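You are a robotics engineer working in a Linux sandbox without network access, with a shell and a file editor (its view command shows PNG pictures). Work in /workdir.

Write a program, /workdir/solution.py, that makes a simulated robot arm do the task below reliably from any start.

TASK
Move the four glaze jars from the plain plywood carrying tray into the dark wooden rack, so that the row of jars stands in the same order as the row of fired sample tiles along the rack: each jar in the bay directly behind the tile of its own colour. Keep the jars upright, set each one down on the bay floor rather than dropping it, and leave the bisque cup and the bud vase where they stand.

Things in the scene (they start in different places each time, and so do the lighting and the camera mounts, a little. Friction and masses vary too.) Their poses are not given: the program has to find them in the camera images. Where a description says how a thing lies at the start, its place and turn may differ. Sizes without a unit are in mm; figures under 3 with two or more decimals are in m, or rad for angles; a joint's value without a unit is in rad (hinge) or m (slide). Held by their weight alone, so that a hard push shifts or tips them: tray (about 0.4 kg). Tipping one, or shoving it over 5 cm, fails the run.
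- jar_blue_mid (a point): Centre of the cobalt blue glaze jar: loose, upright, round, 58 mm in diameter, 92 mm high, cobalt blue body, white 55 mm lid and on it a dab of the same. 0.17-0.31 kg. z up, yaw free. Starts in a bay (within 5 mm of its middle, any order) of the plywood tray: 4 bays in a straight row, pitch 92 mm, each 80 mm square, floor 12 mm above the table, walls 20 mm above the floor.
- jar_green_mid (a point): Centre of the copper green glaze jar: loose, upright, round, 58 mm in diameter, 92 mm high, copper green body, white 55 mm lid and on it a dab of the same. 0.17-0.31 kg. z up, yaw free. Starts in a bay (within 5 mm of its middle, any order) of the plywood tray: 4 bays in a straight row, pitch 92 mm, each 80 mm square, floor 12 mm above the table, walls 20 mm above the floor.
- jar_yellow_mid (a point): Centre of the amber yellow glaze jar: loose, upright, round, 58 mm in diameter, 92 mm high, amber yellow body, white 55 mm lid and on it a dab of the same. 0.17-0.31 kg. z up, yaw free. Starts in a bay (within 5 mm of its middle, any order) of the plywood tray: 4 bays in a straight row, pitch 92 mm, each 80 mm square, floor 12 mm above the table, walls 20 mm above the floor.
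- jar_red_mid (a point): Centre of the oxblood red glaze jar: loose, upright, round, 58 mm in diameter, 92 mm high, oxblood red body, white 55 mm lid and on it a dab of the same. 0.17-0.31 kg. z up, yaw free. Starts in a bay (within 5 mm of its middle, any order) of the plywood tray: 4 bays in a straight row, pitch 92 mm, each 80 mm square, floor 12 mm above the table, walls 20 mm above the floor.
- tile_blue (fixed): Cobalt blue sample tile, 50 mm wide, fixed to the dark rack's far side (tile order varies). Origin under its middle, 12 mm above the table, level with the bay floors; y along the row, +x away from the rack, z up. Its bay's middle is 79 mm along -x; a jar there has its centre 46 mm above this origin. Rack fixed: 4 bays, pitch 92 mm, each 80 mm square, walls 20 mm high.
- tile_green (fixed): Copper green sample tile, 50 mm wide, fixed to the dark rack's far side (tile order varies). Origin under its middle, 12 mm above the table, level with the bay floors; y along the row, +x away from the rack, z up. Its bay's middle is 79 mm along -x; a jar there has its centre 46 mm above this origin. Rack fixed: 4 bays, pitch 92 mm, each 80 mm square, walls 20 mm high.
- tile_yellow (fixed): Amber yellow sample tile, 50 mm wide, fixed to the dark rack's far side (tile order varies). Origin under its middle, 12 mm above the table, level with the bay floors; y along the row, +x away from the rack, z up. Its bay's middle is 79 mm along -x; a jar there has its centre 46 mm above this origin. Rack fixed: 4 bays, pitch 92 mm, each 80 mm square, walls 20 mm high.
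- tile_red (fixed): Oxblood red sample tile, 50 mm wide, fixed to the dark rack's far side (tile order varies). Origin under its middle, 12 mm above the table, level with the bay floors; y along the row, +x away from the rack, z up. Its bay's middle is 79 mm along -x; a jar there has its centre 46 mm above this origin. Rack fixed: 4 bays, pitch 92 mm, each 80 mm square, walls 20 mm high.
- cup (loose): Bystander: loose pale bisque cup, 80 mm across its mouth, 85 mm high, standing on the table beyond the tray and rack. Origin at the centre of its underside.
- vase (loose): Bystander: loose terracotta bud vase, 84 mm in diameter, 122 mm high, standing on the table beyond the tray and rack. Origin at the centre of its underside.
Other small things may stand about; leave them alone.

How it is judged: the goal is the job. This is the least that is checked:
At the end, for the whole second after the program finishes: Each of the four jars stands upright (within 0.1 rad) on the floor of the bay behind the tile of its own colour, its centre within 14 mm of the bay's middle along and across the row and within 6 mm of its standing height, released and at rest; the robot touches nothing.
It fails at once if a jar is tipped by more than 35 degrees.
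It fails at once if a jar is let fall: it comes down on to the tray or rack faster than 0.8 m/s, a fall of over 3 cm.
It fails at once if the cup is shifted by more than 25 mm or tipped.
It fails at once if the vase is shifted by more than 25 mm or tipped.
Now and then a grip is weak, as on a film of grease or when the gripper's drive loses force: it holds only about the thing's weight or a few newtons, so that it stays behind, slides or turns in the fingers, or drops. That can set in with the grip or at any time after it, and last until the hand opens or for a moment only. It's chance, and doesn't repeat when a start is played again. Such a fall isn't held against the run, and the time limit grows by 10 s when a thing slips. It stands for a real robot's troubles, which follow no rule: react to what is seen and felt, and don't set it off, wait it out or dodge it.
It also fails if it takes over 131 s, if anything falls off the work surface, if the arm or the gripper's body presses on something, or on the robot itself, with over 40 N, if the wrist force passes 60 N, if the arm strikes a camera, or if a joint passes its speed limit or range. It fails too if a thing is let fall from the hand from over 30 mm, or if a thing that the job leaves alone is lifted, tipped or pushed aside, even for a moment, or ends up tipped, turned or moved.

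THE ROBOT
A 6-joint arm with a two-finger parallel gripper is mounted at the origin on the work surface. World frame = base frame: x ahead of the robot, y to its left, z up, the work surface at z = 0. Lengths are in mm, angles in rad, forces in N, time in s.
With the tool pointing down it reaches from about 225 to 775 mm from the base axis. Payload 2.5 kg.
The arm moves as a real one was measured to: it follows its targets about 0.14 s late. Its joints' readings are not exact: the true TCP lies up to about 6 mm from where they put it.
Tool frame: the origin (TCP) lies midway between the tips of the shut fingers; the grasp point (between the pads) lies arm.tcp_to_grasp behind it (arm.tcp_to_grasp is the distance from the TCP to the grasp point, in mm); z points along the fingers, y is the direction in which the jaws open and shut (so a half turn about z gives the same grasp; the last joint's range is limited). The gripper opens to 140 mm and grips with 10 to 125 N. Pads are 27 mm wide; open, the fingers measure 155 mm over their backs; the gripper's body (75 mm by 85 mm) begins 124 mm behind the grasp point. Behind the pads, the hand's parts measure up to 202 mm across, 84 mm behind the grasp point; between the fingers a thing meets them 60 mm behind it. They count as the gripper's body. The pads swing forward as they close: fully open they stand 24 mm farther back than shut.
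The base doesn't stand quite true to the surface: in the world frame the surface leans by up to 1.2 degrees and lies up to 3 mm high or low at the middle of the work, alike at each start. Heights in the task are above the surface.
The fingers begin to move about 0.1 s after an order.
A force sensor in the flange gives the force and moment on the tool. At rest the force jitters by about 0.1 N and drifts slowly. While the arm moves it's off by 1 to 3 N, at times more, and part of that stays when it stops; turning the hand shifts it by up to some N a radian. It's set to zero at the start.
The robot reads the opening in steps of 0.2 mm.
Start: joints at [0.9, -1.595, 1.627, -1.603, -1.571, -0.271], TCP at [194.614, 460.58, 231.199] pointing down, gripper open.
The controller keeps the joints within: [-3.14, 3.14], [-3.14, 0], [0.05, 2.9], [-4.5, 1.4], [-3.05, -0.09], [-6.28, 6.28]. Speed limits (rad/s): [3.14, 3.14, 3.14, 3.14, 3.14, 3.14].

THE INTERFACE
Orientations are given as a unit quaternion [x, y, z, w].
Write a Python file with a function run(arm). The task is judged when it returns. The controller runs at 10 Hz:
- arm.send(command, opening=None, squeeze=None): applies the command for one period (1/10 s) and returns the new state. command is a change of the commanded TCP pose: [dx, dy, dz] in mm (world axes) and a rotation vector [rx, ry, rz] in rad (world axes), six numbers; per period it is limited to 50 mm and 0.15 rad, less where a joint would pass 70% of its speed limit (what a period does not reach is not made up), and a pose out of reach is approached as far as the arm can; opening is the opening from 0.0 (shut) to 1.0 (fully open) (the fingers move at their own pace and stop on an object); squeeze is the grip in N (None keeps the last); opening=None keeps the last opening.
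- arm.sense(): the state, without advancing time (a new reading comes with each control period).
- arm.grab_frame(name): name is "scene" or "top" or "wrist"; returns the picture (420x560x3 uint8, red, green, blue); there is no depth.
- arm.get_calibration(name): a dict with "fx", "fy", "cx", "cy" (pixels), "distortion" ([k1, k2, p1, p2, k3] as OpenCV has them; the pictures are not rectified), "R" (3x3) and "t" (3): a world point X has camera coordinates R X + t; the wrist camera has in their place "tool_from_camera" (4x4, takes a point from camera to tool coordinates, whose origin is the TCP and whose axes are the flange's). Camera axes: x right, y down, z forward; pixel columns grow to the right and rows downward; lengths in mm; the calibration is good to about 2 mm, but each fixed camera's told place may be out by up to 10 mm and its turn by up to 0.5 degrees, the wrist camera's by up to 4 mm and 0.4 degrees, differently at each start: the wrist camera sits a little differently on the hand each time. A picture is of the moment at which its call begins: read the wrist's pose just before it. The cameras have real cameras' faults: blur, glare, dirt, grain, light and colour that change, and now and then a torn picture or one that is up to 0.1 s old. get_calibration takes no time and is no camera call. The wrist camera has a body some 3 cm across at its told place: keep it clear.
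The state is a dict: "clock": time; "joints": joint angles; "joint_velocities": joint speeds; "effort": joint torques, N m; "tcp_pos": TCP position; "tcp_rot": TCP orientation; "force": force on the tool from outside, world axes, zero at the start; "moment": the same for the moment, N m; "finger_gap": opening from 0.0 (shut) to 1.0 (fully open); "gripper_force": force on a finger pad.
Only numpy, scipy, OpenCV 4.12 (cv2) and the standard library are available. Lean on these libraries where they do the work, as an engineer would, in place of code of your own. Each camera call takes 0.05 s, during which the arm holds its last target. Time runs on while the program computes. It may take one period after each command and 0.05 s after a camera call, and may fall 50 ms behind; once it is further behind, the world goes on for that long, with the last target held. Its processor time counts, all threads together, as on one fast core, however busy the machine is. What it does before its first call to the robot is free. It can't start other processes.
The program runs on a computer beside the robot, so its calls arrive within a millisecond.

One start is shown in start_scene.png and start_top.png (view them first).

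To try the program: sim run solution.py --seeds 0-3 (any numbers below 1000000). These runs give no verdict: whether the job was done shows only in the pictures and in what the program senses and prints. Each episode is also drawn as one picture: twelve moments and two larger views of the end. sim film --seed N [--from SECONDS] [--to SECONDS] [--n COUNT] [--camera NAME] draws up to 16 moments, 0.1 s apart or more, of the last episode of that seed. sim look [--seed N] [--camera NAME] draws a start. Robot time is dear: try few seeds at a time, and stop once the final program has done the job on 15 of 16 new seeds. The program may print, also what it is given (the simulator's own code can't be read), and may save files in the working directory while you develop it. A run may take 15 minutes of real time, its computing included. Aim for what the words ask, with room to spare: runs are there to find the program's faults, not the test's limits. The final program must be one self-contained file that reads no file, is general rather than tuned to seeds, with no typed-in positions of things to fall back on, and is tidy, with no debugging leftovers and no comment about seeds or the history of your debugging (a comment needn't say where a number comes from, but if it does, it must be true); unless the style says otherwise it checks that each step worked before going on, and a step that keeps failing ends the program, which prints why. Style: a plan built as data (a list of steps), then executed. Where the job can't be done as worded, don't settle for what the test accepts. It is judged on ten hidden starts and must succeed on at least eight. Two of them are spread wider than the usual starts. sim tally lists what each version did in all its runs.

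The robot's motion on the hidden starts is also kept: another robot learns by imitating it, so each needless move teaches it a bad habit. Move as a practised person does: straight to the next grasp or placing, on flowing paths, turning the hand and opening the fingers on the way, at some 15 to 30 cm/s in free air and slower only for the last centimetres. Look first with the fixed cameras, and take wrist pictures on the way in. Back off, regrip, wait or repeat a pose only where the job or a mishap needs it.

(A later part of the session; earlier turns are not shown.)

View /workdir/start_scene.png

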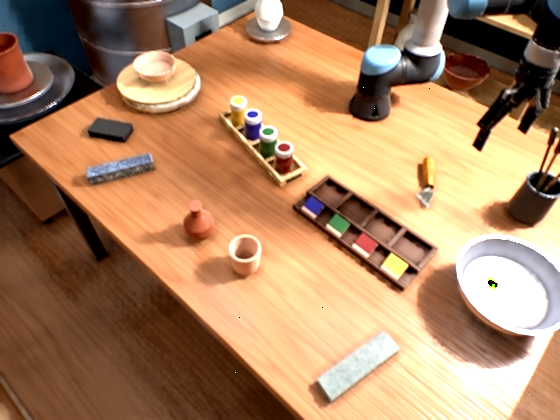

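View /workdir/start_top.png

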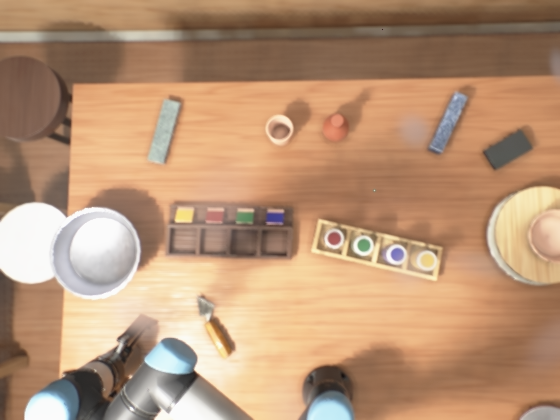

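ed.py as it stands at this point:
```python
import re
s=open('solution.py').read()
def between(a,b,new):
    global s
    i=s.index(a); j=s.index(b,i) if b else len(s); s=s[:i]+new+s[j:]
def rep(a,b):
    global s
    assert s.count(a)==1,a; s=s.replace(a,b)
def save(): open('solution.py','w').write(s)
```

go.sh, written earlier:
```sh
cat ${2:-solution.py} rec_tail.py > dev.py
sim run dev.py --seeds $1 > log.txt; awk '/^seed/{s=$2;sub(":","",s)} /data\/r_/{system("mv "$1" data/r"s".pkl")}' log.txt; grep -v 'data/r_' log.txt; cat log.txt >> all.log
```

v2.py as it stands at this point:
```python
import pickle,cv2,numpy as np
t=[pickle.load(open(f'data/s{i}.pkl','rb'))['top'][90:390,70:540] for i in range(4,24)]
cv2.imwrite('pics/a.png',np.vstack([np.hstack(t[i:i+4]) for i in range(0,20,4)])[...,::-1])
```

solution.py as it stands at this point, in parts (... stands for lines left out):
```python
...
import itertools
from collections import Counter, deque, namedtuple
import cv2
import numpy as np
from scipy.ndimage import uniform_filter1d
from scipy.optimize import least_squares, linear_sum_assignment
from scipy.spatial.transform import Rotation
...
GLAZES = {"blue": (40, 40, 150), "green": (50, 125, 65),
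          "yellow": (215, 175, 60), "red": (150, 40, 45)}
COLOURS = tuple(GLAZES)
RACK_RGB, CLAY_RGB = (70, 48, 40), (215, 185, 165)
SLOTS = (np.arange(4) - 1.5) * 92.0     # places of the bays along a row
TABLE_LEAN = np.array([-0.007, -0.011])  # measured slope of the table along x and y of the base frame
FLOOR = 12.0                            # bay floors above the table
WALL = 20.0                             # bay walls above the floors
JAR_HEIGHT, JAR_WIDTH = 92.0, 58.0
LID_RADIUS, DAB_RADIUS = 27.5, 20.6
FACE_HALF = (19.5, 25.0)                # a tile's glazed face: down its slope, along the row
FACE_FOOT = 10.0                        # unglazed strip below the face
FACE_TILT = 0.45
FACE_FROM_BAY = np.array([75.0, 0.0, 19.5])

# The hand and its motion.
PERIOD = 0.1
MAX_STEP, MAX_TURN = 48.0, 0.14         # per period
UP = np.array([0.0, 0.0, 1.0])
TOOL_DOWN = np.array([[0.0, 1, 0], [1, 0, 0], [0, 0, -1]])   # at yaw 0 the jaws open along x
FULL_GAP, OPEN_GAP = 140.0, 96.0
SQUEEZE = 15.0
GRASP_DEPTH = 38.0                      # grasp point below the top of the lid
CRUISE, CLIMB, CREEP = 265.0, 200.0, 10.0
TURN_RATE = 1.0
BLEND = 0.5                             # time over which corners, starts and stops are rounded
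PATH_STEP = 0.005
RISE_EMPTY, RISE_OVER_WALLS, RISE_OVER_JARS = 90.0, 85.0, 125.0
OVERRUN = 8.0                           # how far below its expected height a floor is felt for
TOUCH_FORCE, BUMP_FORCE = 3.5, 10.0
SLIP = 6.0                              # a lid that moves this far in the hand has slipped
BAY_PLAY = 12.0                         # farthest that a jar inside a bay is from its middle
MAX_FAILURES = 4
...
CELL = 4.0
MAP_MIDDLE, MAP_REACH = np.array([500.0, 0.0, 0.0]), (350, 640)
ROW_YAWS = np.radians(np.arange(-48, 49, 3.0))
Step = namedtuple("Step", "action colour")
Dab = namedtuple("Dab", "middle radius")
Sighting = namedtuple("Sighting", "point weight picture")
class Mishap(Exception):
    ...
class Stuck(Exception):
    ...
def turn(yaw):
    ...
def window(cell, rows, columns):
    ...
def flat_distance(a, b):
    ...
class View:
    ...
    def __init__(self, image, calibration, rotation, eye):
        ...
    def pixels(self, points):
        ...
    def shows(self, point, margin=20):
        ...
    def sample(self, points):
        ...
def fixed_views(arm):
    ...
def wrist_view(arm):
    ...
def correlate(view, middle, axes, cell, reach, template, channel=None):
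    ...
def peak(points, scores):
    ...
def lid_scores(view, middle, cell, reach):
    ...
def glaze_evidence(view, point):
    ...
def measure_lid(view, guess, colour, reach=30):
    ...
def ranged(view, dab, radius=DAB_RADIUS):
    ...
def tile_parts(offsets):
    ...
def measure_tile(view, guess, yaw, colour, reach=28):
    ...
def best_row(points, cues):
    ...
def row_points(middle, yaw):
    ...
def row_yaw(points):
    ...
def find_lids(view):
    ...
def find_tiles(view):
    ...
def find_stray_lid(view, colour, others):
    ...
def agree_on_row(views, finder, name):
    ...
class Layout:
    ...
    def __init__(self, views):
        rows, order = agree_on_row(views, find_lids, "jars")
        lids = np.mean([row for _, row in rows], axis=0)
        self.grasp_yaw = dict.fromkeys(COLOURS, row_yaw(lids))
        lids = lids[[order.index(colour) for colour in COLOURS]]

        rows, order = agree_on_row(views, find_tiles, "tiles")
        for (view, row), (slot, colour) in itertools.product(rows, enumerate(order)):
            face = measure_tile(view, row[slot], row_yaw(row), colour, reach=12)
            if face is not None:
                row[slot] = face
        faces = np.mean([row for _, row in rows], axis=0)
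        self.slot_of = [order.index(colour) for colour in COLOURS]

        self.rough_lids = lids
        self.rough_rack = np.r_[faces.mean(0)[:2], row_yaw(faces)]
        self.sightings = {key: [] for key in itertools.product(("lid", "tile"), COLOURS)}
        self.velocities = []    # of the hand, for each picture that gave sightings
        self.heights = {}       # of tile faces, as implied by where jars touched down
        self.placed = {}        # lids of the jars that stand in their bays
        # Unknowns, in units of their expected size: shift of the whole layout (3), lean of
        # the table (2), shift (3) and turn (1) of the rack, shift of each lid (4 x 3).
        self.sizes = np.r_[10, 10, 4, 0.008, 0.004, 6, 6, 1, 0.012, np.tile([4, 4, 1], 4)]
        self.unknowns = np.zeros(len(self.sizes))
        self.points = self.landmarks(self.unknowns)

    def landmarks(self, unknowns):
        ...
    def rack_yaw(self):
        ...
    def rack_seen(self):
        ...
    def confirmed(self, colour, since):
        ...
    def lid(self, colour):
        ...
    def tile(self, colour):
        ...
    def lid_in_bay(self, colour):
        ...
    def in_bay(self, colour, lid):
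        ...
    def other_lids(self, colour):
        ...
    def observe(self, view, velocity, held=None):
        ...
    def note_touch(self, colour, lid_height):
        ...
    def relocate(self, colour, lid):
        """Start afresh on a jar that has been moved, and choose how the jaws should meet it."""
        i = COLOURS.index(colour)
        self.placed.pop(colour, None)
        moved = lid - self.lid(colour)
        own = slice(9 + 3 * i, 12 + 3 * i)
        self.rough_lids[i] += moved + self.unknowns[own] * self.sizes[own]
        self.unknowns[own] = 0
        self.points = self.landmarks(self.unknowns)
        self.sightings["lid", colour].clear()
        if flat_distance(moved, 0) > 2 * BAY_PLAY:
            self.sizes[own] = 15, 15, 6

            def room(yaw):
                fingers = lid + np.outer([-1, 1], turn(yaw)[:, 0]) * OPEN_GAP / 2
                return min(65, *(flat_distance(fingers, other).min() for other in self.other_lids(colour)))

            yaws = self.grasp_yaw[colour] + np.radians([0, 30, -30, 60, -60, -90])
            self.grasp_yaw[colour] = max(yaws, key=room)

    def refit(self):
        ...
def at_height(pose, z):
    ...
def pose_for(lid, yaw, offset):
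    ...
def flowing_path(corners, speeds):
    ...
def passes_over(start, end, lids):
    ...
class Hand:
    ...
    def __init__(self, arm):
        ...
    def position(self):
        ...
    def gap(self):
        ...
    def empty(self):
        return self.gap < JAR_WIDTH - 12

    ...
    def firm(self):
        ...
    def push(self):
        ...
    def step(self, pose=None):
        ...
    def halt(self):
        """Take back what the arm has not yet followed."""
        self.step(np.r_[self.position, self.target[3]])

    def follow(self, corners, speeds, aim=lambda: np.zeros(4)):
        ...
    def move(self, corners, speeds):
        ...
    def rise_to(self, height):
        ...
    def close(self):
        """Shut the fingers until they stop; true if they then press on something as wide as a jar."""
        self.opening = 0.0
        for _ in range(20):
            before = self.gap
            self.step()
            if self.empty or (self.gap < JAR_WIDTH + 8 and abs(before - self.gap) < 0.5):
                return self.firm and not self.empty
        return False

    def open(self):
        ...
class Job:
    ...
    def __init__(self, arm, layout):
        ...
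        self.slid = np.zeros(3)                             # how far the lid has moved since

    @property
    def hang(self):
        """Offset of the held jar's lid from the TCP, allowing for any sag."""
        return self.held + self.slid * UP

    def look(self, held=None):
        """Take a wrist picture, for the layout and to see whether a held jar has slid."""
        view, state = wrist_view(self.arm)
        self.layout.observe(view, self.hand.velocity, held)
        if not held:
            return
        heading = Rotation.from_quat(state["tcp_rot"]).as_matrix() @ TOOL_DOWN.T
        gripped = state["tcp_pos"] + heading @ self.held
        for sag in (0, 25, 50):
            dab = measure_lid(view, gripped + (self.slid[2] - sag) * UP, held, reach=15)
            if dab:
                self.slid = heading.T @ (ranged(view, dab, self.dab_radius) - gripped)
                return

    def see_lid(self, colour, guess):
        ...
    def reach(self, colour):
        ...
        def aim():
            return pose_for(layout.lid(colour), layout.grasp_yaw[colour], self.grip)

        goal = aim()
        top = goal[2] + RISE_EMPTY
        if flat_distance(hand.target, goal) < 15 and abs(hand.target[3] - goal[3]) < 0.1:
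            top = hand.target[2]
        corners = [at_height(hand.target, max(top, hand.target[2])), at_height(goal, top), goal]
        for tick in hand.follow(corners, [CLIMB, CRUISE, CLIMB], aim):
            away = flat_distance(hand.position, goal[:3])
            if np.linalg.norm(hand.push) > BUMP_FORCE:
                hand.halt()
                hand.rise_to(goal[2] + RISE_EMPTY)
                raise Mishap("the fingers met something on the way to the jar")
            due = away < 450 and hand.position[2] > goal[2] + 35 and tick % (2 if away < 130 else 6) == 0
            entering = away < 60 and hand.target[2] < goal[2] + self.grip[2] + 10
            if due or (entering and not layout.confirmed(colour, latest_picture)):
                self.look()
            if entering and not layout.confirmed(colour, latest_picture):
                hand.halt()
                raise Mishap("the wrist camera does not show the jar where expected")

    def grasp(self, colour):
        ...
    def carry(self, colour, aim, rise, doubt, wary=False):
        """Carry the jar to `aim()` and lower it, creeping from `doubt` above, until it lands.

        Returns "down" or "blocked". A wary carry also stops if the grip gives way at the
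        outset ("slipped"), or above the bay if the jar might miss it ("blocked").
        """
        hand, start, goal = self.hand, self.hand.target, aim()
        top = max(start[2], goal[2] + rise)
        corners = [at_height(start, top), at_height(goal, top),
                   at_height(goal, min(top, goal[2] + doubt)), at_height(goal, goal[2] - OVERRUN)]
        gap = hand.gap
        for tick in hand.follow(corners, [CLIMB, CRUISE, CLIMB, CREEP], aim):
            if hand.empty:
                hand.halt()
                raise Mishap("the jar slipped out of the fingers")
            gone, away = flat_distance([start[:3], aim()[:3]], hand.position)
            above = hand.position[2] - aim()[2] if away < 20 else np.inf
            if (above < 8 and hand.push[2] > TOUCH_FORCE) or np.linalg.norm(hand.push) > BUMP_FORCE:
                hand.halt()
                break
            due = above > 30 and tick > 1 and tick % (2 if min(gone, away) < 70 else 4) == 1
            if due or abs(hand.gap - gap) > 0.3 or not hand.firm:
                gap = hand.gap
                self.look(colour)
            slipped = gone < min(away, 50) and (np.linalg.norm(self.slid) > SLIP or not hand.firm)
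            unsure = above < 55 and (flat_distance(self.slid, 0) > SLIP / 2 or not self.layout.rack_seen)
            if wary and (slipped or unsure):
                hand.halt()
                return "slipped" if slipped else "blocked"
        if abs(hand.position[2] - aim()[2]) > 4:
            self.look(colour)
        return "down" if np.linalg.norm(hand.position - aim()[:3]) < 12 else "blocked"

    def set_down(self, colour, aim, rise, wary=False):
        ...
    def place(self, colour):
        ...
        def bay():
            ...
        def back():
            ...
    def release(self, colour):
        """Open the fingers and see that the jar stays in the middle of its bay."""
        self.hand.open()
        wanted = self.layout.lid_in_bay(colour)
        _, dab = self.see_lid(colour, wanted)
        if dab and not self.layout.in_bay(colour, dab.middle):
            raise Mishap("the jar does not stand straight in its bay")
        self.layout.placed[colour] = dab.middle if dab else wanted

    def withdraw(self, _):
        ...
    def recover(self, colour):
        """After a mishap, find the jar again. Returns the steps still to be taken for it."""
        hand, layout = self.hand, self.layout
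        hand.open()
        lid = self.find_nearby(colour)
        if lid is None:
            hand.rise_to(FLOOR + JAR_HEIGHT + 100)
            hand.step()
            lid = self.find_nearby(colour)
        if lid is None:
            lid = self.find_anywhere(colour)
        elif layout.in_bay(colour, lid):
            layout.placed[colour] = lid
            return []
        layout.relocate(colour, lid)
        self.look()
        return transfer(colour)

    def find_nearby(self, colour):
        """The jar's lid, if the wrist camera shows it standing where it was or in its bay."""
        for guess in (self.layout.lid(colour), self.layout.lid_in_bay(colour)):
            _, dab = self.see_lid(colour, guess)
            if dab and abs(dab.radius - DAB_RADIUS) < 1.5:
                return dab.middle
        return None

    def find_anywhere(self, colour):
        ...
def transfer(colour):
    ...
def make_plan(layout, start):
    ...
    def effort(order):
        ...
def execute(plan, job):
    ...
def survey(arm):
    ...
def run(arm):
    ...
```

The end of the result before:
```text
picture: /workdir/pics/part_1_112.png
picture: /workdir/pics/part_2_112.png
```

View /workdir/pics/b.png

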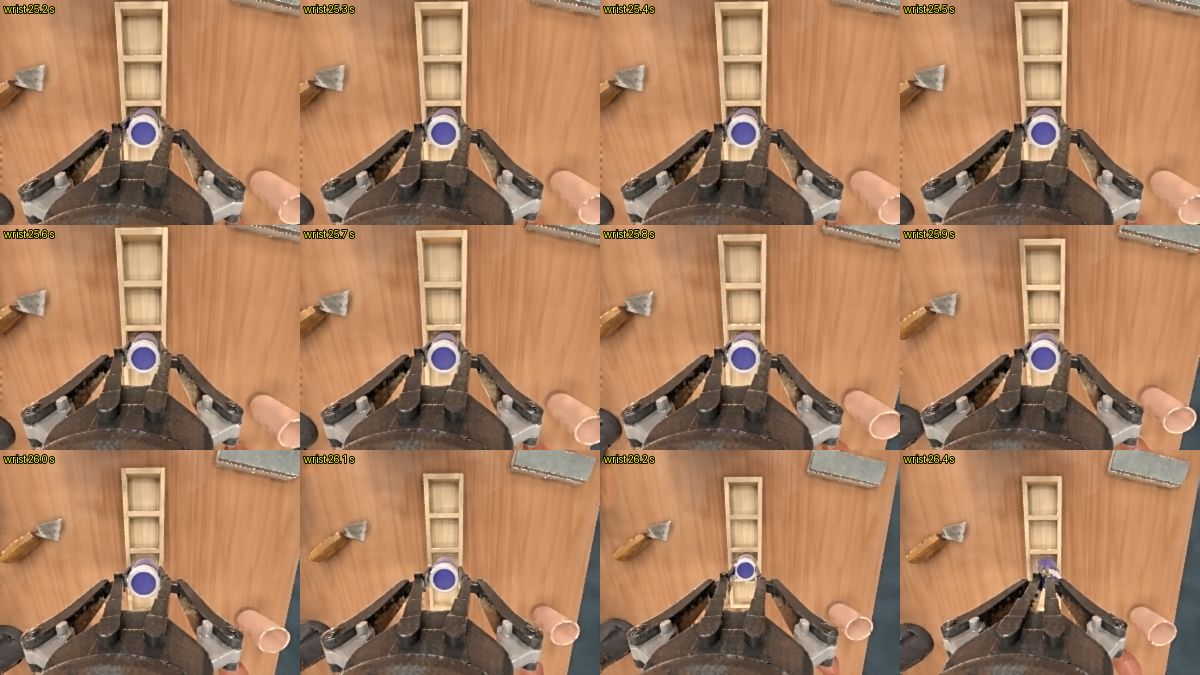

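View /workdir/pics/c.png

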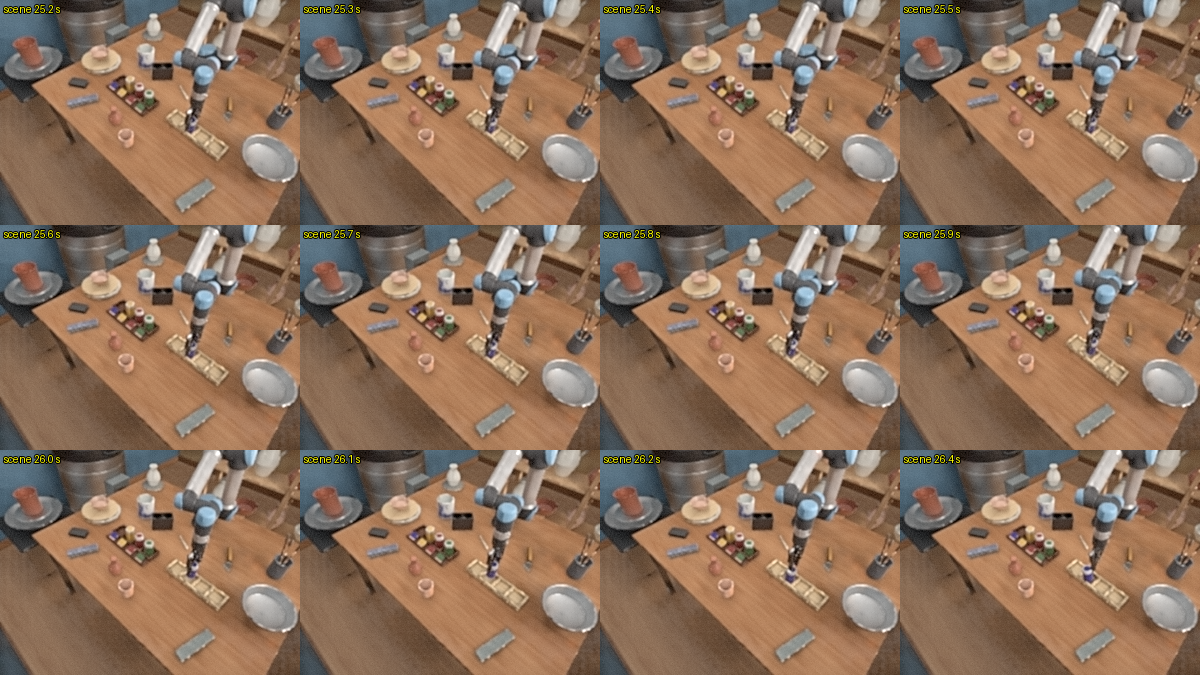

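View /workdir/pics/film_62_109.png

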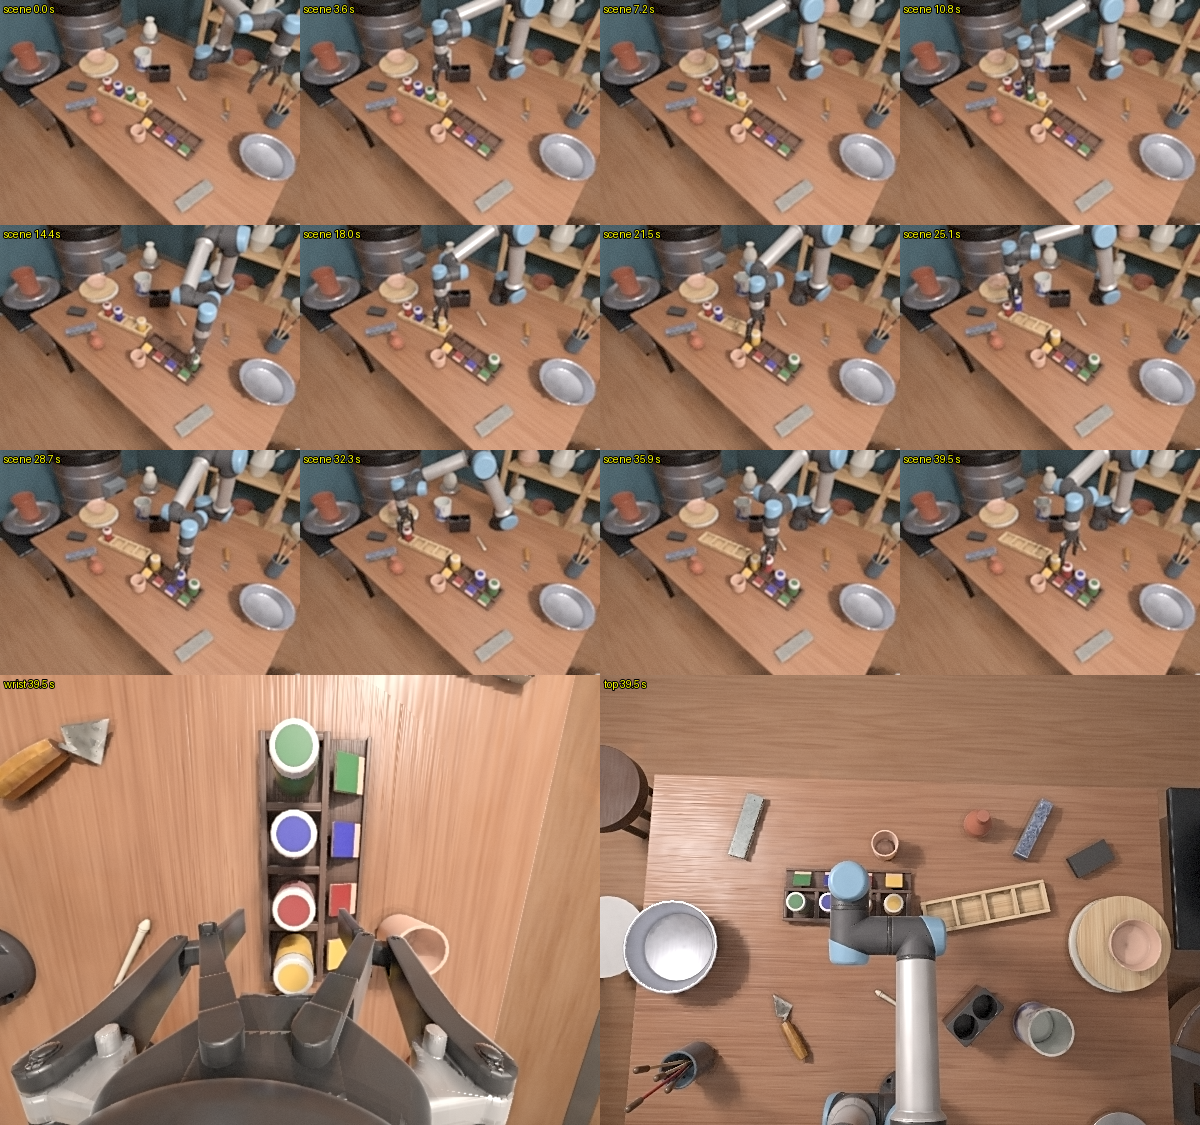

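```bash
cd /workdir; cat > e5.py <<'E'
from ed import *
rep('FULL_GAP, OPEN_GAP = 140.0, 96.0\n','''FULL_GAP, OPEN_GAP = 140.0, 96.0
SHUT_GAP = 42.0                         # the fingers stop here if they lose the jar
''')
rep('self.opening = 0.0','self.opening = SHUT_GAP')
rep('self.gap < JAR_WIDTH - 12','self.gap < SHUT_GAP + 7')
rep('''        """Take back what the arm has not yet followed."""
        self.step(np.r_[self.position, self.target[3]])''','''        """Take back what the arm has not yet followed, except for a rise."""
        self.step(np.r_[self.position[:2], max(self.position[2], self.target[2]), self.target[3]])''')
rep('''            if due or abs(hand.gap - gap) > 0.3 or not hand.firm:
                gap = hand.gap
                self.look(colour)
            slipped = gone < min(away, 50) and (np.linalg.norm(self.slid) > SLIP or not hand.firm)
''','''            if due or abs(hand.gap - gap) > 0.3 or (self.slipping and above > 8):
                gap = hand.gap
                self.look(colour)
            slipped = self.slipping and gone < min(away, 50)
''')
rep('''                hand.halt()
                return "slipped" if''','''                hand.halt()
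                self.check_hold()
                self.look(colour)
                return "slipped" if''')
rep('''            if hand.empty:
                hand.halt()
                raise Mishap("the jar slipped out of the fingers")
''','''            self.check_hold()
''')
rep('''    def look(self''','''    @property
    def slipping(self):
        return np.linalg.norm(self.slid) > SLIP or not self.hand.firm

    def check_hold(self):
        if self.hand.empty:
            self.hand.halt()
            raise Mishap("the jar slipped out of the fingers")

    def look(self''')
rep('''            unsure = above < 55 and (flat_distance(self.slid, 0) > SLIP / 2 or not self.layout.rack_seen)
''','''            may_lean = flat_distance(self.slid, 0) > SLIP / 2 or colour in self.layout.perched
            unsure = above < 55 and (may_lean or not self.layout.rack_seen)
''')
rep('''        # Unknowns, in''','''        self.perched = set()    # jars found resting on a wall, which may be gripped askew
        # Unknowns, in''')
between('        if flat_distance(moved, 0) > 2','    def refit','''        if moved[2] > WALL / 3:
            self.perched.add(colour)
        if np.linalg.norm(moved) > BAY_PLAY:
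            self.sizes[own] = 15, 15, 8

        def room(yaw):
            fingers = lid + np.outer([-1, 1], turn(yaw)[:, 0]) * OPEN_GAP / 2
            return min(65, *(flat_distance(fingers, other).min() for other in self.other_lids(colour)))

        yaws = self.grasp_yaw[colour] + np.radians([0, 30, -30, 60, -60, -90])
        self.grasp_yaw[colour] = max(yaws, key=room)

''')
rep('''            _, dab = self.see_lid(colour, guess)
            if dab and abs(dab.radius - DAB_RADIUS) < 1.5:
                return dab.middle''','''            view, dab = self.see_lid(colour, guess)
            if dab:
                return ranged(view, dab)''')
rep('''        hand.open()
        lid = self.find_nearby''','''        hand.open()
        lid = self.find_nearby''')
save()
E
python3 e5.py
cat solution.py > inj.py; cat >> inj.py <<'E'

_place=Job.place; _n=[0]
def place(s,c):
    _n[0]+=1; h=s.hand
    if _n[0] in (1,3,5):
        k=[0]; at={1:3,3:4,5:5}[_n[0]]; real=Hand.step
        def step(p=None):
            k[0]+=1
            if k[0]==at: h.opening=62
            if k[0]==at+1: h.opening=SHUT_GAP; del h.step
            real(h,p)
        h.step=step; print('INJECTED drop',at)
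    return _place(s,c)
Job.place=place
E
sh go.sh 112 inj.py;  sh go.sh 22 inj.py
```

```text
seed 112: stopped at 40.88 s: the program stopped with an error, or used up its computing time (40.88 s, 0.47 s of it while the program computed)
  peaks (forces smoothed over 0.04 s; joint_speed as a share of its limit): {'wrist_N': 15.44, 'joint_speed': 0.21}
  printed:
    Traceback (most recent call last):
      File "/workdir/dev.py", line 838, in run
        _pk.dump(r.log,open(name,'wb')); print(name)
        ~~~~~~~~^^^^^^^^^^^^^^^^^^^^^^^
    OSError: [Errno 27] File too large
    3.0 yellow held [ 3.5 -1.  57.1] r 20.81 lid [518.1 425.7  96.4] n 6
    INJECTED drop 3
       3.5 slipped tcp [516.2 426.2  75.7] err [ 15.3 681.1   4.8] slid [  0.7  -1.5 -24.2] Fz 3 tiles [0, 0, 0, 0]
       4.8 down tcp [516.  426.5  62.8] err [ 0.1  0.4 -0.2] slid [  0.7  -1.5 -24.1] Fz 11 tiles [0, 0, 0, 0]
    place yellow: slipped, so the jar was set back
       5.0 recovered [518.  424.4  97.6] 4
    6.2 yellow held [ 3.6 -0.2 56.7] r 20.61 lid [518.  424.3  97.6] n 2
       10.9 down tcp [ 497.6 -253.3   49. ] err [ 0.2 -0.1  2.3] slid [0.  0.2 0.6] Fz 9 tiles [1, 5, 2, 4]
       off [0.4 0.5 0. ]
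    14.5 green held [ 3.5 -0.5 57.5] r 20.69 lid [495.1 152.3 100. ] n 9
    INJECTED drop 4
       15.2 slipped tcp [492.2 149.6  99.6] err [-17.4 218.4   8.8] slid [ -0.    2.2 -44.9] Fz 5 tiles [1, 9, 2, 5]
       16.4 down tcp [491.9 152.5  86.6] err [ 0.3 -0.3 -0.9] slid [ -0.1   2.1 -45.2] Fz 12 tiles [1, 11, 2, 5]
    place green: slipped, so the jar was set back
       16.6 recovered [495.  153.2  99.3] 4
    17.9 green held [ 3.5 -0.1 57.3] r 20.72 lid [495.  153.3 100. ] n 3
       20.7 down tcp [510.1 -68.9  45. ] err [ 0.4 -0.1 -1.3] slid [-0.  -0.1 -0.5] Fz 15 tiles [1, 14, 2, 7]
       off [0.2 0.  0. ]
    24.3 red held [ 3.6 -3.1 57. ] r 20.63 lid [511.6 346.   98.3] n 19
    INJECTED drop 5
    place red: the jar slipped out of the fingers
       25.5 recovered [513.4 344.6  94.6] 4
    27.0 red held [ 3.4 -0.7 57.4] r 20.92 lid [513.3 344.7  96.1] n 5
       31.4 down tcp [ 504.2 -160.2   44.5] err [ 0.3 -0.2 -2. ] slid [-0.1 -0.2 -0.6] Fz 12 tiles [4, 20, 2, 11]
       off [0.1 0.6 0. ]
    35.0 blue held [ 3.4 -2.6 56.8] r 20.67 lid [506.  253.3  97.5] n 34
       39.6 down tcp [ 492.6 -342.2   48.2] err [ 0.2 -0.2 -0.2] slid [-0.1 -0.2 -0.7] Fz 10 tiles [8, 25, 6, 18]
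       off [-0.   0.1  0. ]
    Done: all four jars stand behind their tiles.
seed 112 drawn, picture: /workdir/pics/film_63_112.png
1 run
seed 22: stopped at 44.47 s: the program stopped with an error, or used up its computing time (44.47 s, 0.57 s of it while the program computed)
  peaks (forces smoothed over 0.04 s; joint_speed as a share of its limit): {'wrist_N': 20.52, 'joint_speed': 0.27}
  printed:
    Traceback (most recent call last):
      File "/workdir/dev.py", line 838, in run
        _pk.dump(r.log,open(name,'wb')); print(name)
        ~~~~~~~~^^^^^^^^^^^^^^^^^^^^^^^
    OSError: [Errno 27] File too large
    4.7 blue held [ 1.6  0.9 61.9] r 20.78 lid [ 478.4 -272.   102.5] n 4
    INJECTED drop 3
       5.2 slipped tcp [ 477.5 -273.3   77.1] err [   2.4 -613.    18.6] slid [  0.6  -0.2 -25. ] Fz 3 tiles [0, 0, 1, 0]
       6.5 down tcp [ 477.5 -273.2   64.6] err [ 0.2 -0.1 -0.5] slid [  0.7  -0.2 -24.7] Fz 12 tiles [0, 0, 1, 0]
    place blue: slipped, so the jar was set back
       6.8 recovered [ 478.4 -270.8  102.8] 4
    7.8 blue held [ 1.8  0.1 57.3] r 20.68 lid [ 478.6 -270.7  103.5] n 2
       12.7 down tcp [476.6 342.6  38.9] err [ 0.1  0.  -1.2] slid [-0.  -0.4 -0.8] Fz 9 tiles [5, 1, 4, 2]
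       off [ 0.2 -0.8  0. ]
    16.5 red held [ 1.8 -3.2 57.2] r 20.67 lid [521.4 -87.7 101. ] n 15
    INJECTED drop 4
       17.0 slipped tcp [519.8 -86.8  65.3] err [  28.6 -248.4    2.2] slid [  0.   -0.4 -22.9] Fz 3 tiles [7, 4, 6, 2]
       17.7 down tcp [519.9 -86.9  67.6] err [ 0.2 -0.1 -0.8] slid [  0.   -0.2 -24.8] Fz 15 tiles [7, 6, 6, 2]
    place red: slipped, so the jar was set back
       17.9 recovered [520.9 -90.5 100.2] 4
    19.0 red held [ 1.8 -0.  57.3] r 20.69 lid [521.  -90.4 100.8] n 2
       19.4 slipped tcp [519.2 -90.1  53.9] err [  27.7 -248.5    2.5] slid [ -0.   -0.2 -11.2] Fz 3 tiles [7, 9, 6, 2]
       20.9 down tcp [519.2 -90.1  46.8] err [ 0.  -0.  -0.1] slid [ 0.  -0.1 -3.4] Fz 1 tiles [7, 9, 6, 2]
    place red: slipped, so the jar was set back
       21.1 recovered [521.  -90.5 100.9] 4
    22.1 red held [ 1.8  0.1 56.9] r 20.65 lid [521.1 -90.4 101.2] n 2
    INJECTED drop 5
       23.0 slipped tcp [517.6 -72.7 113.8] err [  26.2 -231.    20.1] slid [ -0.   -5.3 -53.2] Fz 3 tiles [7, 11, 6, 2]
       24.4 down tcp [519.5 -90.8  96.4] err [ 0.2 -0.7 -1.5] slid [ -0.   -5.5 -53.8] Fz 14 tiles [7, 11, 6, 2]
    place red: slipped, so the jar was set back
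       24.6 recovered [520.7 -97.3  99.7] 4
    25.9 red held [ 1.7 -0.2 57.3] r 20.74 lid [520.7 -97.3 100.4] n 4
       28.8 down tcp [491.8 158.7  40. ] err [ 0.3  0.  -0.6] slid [ 0.  -0.3 -0.5] Fz 19 tiles [9, 13, 9, 2]
       off [ 0.7 -0.5  0. ]
    32.2 green held [ 1.7 -1.7 56.7] r 20.69 lid [ 498.6 -182.1  101.9] n 19
       35.0 down tcp [498.9  68.5  41.9] err [ 0.4 -0.1  0. ] slid [-0.  -0.1 -0.3] Fz 18 tiles [10, 20, 13, 2]
       off [ 0.7 -0.6  0. ]
    38.7 yellow held [ 1.9 -0.1 57.5] r 20.73 lid [ 458.5 -364.6  105.3] n 4
       43.2 down tcp [484.6 250.4  39.8] err [ 0.3  0.  -0. ] slid [-0.  -0.5 -1. ] Fz 15 tiles [14, 28, 19, 2]
       off [ 0.8 -1.   0. ]
    Done: all four jars stand behind their tiles.
seed 22 drawn, picture: /workdir/pics/film_64_22.png
1 run
```

```bash
cd /workdir; rm -f data/r*.pkl; sim run solution.py --seeds 200-207 | grep -v drawn
```

```text
seed 200: ran (30.46 s, 0.16 s of it while the program computed)
  peaks (forces smoothed over 0.04 s; joint_speed as a share of its limit): {'wrist_N': 23.1, 'joint_speed': 0.23}
  printed:
    Done: all four jars stand behind their tiles.
seed 201: ran (32.24 s, 0.24 s of it while the program computed)
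  peaks (forces smoothed over 0.04 s; joint_speed as a share of its limit): {'wrist_N': 23.52, 'joint_speed': 0.43}
  printed:
    Done: all four jars stand behind their tiles.
seed 202: ran (30.37 s, 0.23 s of it while the program computed)
  peaks (forces smoothed over 0.04 s; joint_speed as a share of its limit): {'wrist_N': 16.12, 'joint_speed': 0.25}
  printed:
    Done: all four jars stand behind their tiles.
seed 203: ran (32.94 s, 0.19 s of it while the program computed)
  peaks (forces smoothed over 0.04 s; joint_speed as a share of its limit): {'wrist_N': 23.31, 'joint_speed': 0.31}
  printed:
    Done: all four jars stand behind their tiles.
seed 204: ran (31.7 s, 0.2 s of it while the program computed)
  peaks (forces smoothed over 0.04 s; joint_speed as a share of its limit): {'wrist_N': 19.91, 'joint_speed': 0.27}
  printed:
    Done: all four jars stand behind their tiles.
seed 205: ran (32.8 s, 0.15 s of it while the program computed)
  peaks (forces smoothed over 0.04 s; joint_speed as a share of its limit): {'wrist_N': 25.79, 'joint_speed': 0.28}
  printed:
    Done: all four jars stand behind their tiles.
seed 206: ran (32.13 s, 0.08 s of it while the program computed)
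  peaks (forces smoothed over 0.04 s; joint_speed as a share of its limit): {'wrist_N': 18.8, 'joint_speed': 0.46}
  printed:
    Done: all four jars stand behind their tiles.
seed 207: ran (39.49 s, 0.14 s of it while the program computed)
  peaks (forces smoothed over 0.04 s; joint_speed as a share of its limit): {'wrist_N': 17.41, 'joint_speed': 0.38}
  printed:
    place green: slipped, so the jar was set back
    place yellow: slipped, so the jar was set back
    Done: all four jars stand behind their tiles.
8 run
```

```bash
cd /workdir; sim run solution.py --seeds 208-215 | grep -v drawn; sim tally | tail -20
python3 - <<'E'
import cv2,glob,numpy as np
t=[]
for s in range(200,216):
    im=cv2.imread(sorted(glob.glob(f'pics/film_*_{s}.png'))[-1])
    c=np.hstack([im[675:975,230:380],im[775:1075,720:1120]]);cv2.putText(c,str(s),(160,25),0,.8,(0,255,255),2);t.append(c)
t+=[t[0]*0]*2
cv2.imwrite('pics/a.png',np.vstack([np.hstack(t[i:i+3]) for i in range(0,18,3)]))
E
```

View /workdir/pics/a.png

```text
seed 208: ran (30.4 s, 0.3 s of it while the program computed)
  peaks (forces smoothed over 0.04 s; joint_speed as a share of its limit): {'wrist_N': 18.84, 'joint_speed': 0.44}
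  printed:
    Done: all four jars stand behind their tiles.
seed 209: ran (36.33 s, 0.28 s of it while the program computed)
  peaks (forces smoothed over 0.04 s; joint_speed as a share of its limit): {'wrist_N': 15.43, 'joint_speed': 0.3}
  printed:
    place red: slipped, so the jar was set back
    Done: all four jars stand behind their tiles.
seed 210: ran (35.54 s, 0.34 s of it while the program computed)
  peaks (forces smoothed over 0.04 s; joint_speed as a share of its limit): {'wrist_N': 20.18, 'joint_speed': 0.33}
  printed:
    place red: slipped, so the jar was set back
    Done: all four jars stand behind their tiles.
seed 211: ran (32.74 s, 0.24 s of it while the program computed)
  peaks (forces smoothed over 0.04 s; joint_speed as a share of its limit): {'wrist_N': 18.67, 'joint_speed': 0.4}
  printed:
    Done: all four jars stand behind their tiles.
seed 212: ran (35.11 s, 0.16 s of it while the program computed)
  peaks (forces smoothed over 0.04 s; joint_speed as a share of its limit): {'wrist_N': 19.5, 'joint_speed': 0.32}
  printed:
    Done: all four jars stand behind their tiles.
seed 213: ran (34.71 s, 0.16 s of it while the program computed)
  peaks (forces smoothed over 0.04 s; joint_speed as a share of its limit): {'wrist_N': 20.79, 'joint_speed': 0.28}
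  printed:
    Done: all four jars stand behind their tiles.
seed 214: ran (29.29 s, 0.29 s of it while the program computed)
  peaks (forces smoothed over 0.04 s; joint_speed as a share of its limit): {'wrist_N': 13.53, 'joint_speed': 0.32}
  printed:
    Done: all four jars stand behind their tiles.
seed 215: ran (34.39 s, 0.24 s of it while the program computed)
  peaks (forces smoothed over 0.04 s; joint_speed as a share of its limit): {'wrist_N': 20.37, 'joint_speed': 0.33}
  printed:
    place blue: slipped, so the jar was set back
    Done: all four jars stand behind their tiles.
8 run
version 1, probe.py: 4 runs, on seeds 0-3; peak wrist force 0 N, highest fall 0 mm, largest shift of a thing to be left alone 0 mm
version 2, probe.py: 20 runs, on seeds 4-23; peak wrist force 0 N, highest fall 0 mm, largest shift of a thing to be left alone 0 mm
version 3, probe2.py: 1 runs, on seeds 3; peak wrist force 1 N, highest fall 0 mm, largest shift of a thing to be left alone 0 mm
version 4, dev.py: 2 runs, on seeds 2-3; peak wrist force 63 N, highest fall 0 mm, largest shift of a thing to be left alone 0 mm
version 5, dev.py: 8 runs, on seeds 0-2,8-12; peak wrist force 41 N, highest fall 0 mm, largest shift of a thing to be left alone 0 mm
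version 6, dev.py: 8 runs, on seeds 12-19; peak wrist force 36 N, highest fall 0 mm, largest shift of a thing to be left alone 0 mm
version 7, dev.py: 2 runs, on seeds 20-21; peak wrist force 72 N, highest fall 1 mm, largest shift of a thing to be left alone 113 mm
version 8, dev.py: 1 runs, on seeds 21; peak wrist force 17 N, highest fall 0 mm, largest shift of a thing to be left alone 0 mm
version 9, dev.py: 8 runs, on seeds 100-107; peak wrist force 24 N, highest fall 0 mm, largest shift of a thing to be left alone 0 mm
version 10, solution.py: 8 runs, on seeds 108-115; peak wrist force 63 N, highest fall 18 mm, largest shift of a thing to be left alone 0 mm
version 11, dev.py: 2 runs, on seeds 22,112; peak wrist force 20 N, highest fall 31 mm, largest shift of a thing to be left alone 0 mm
version 12, solution.py as it stands: 16 runs, on seeds 200-215; peak wrist force 26 N, highest fall 0 mm, largest shift of a thing to be left alone 0 mm
```

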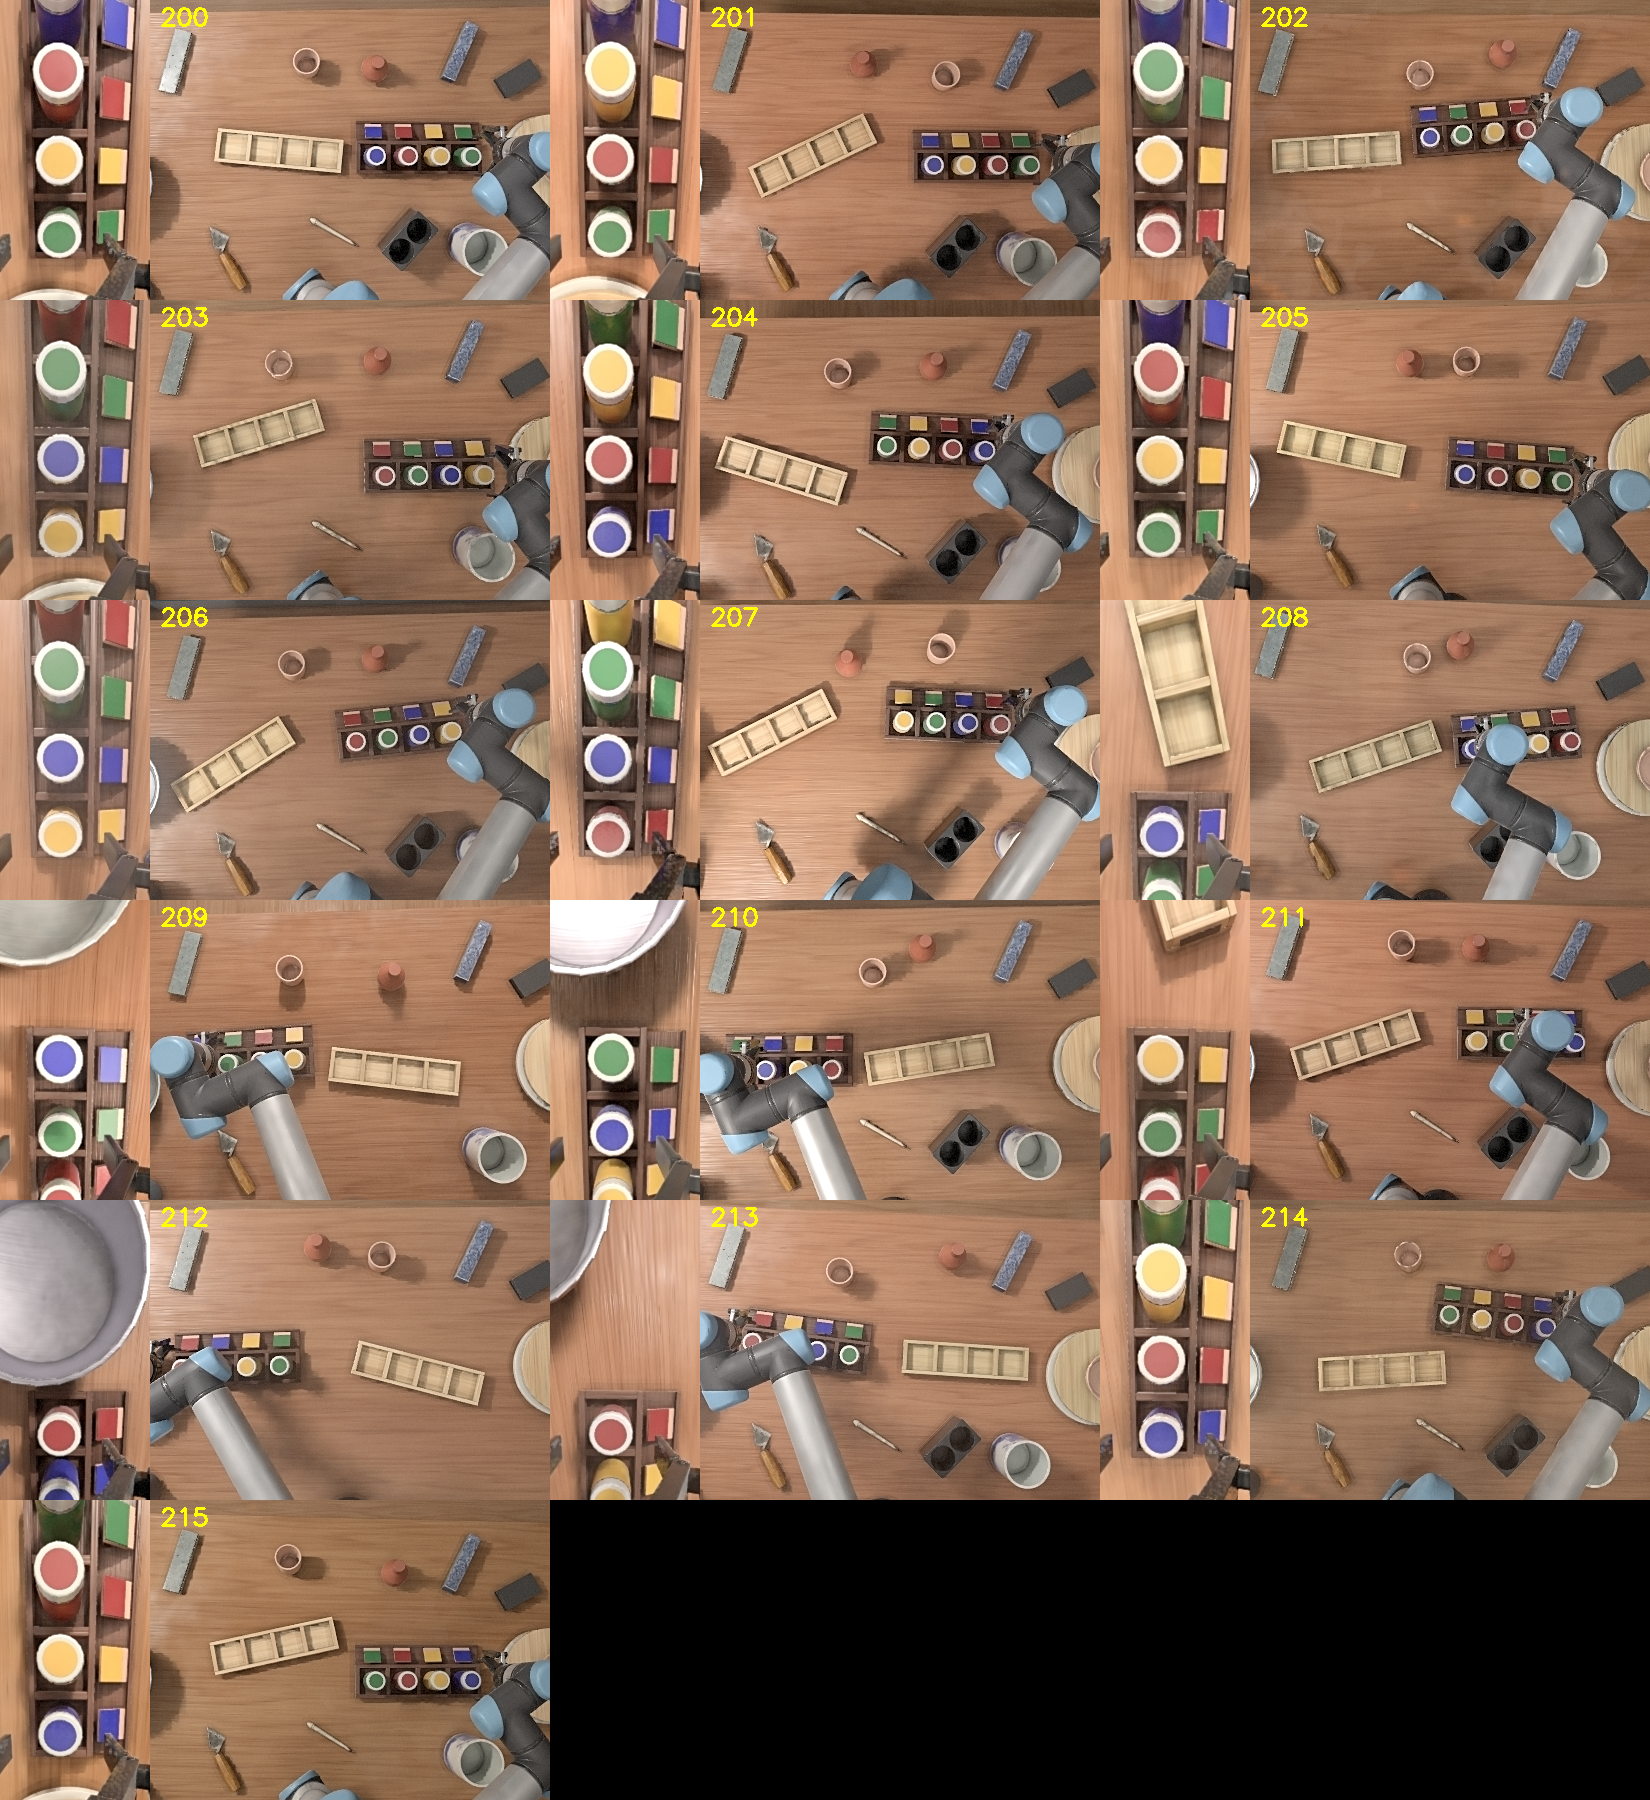

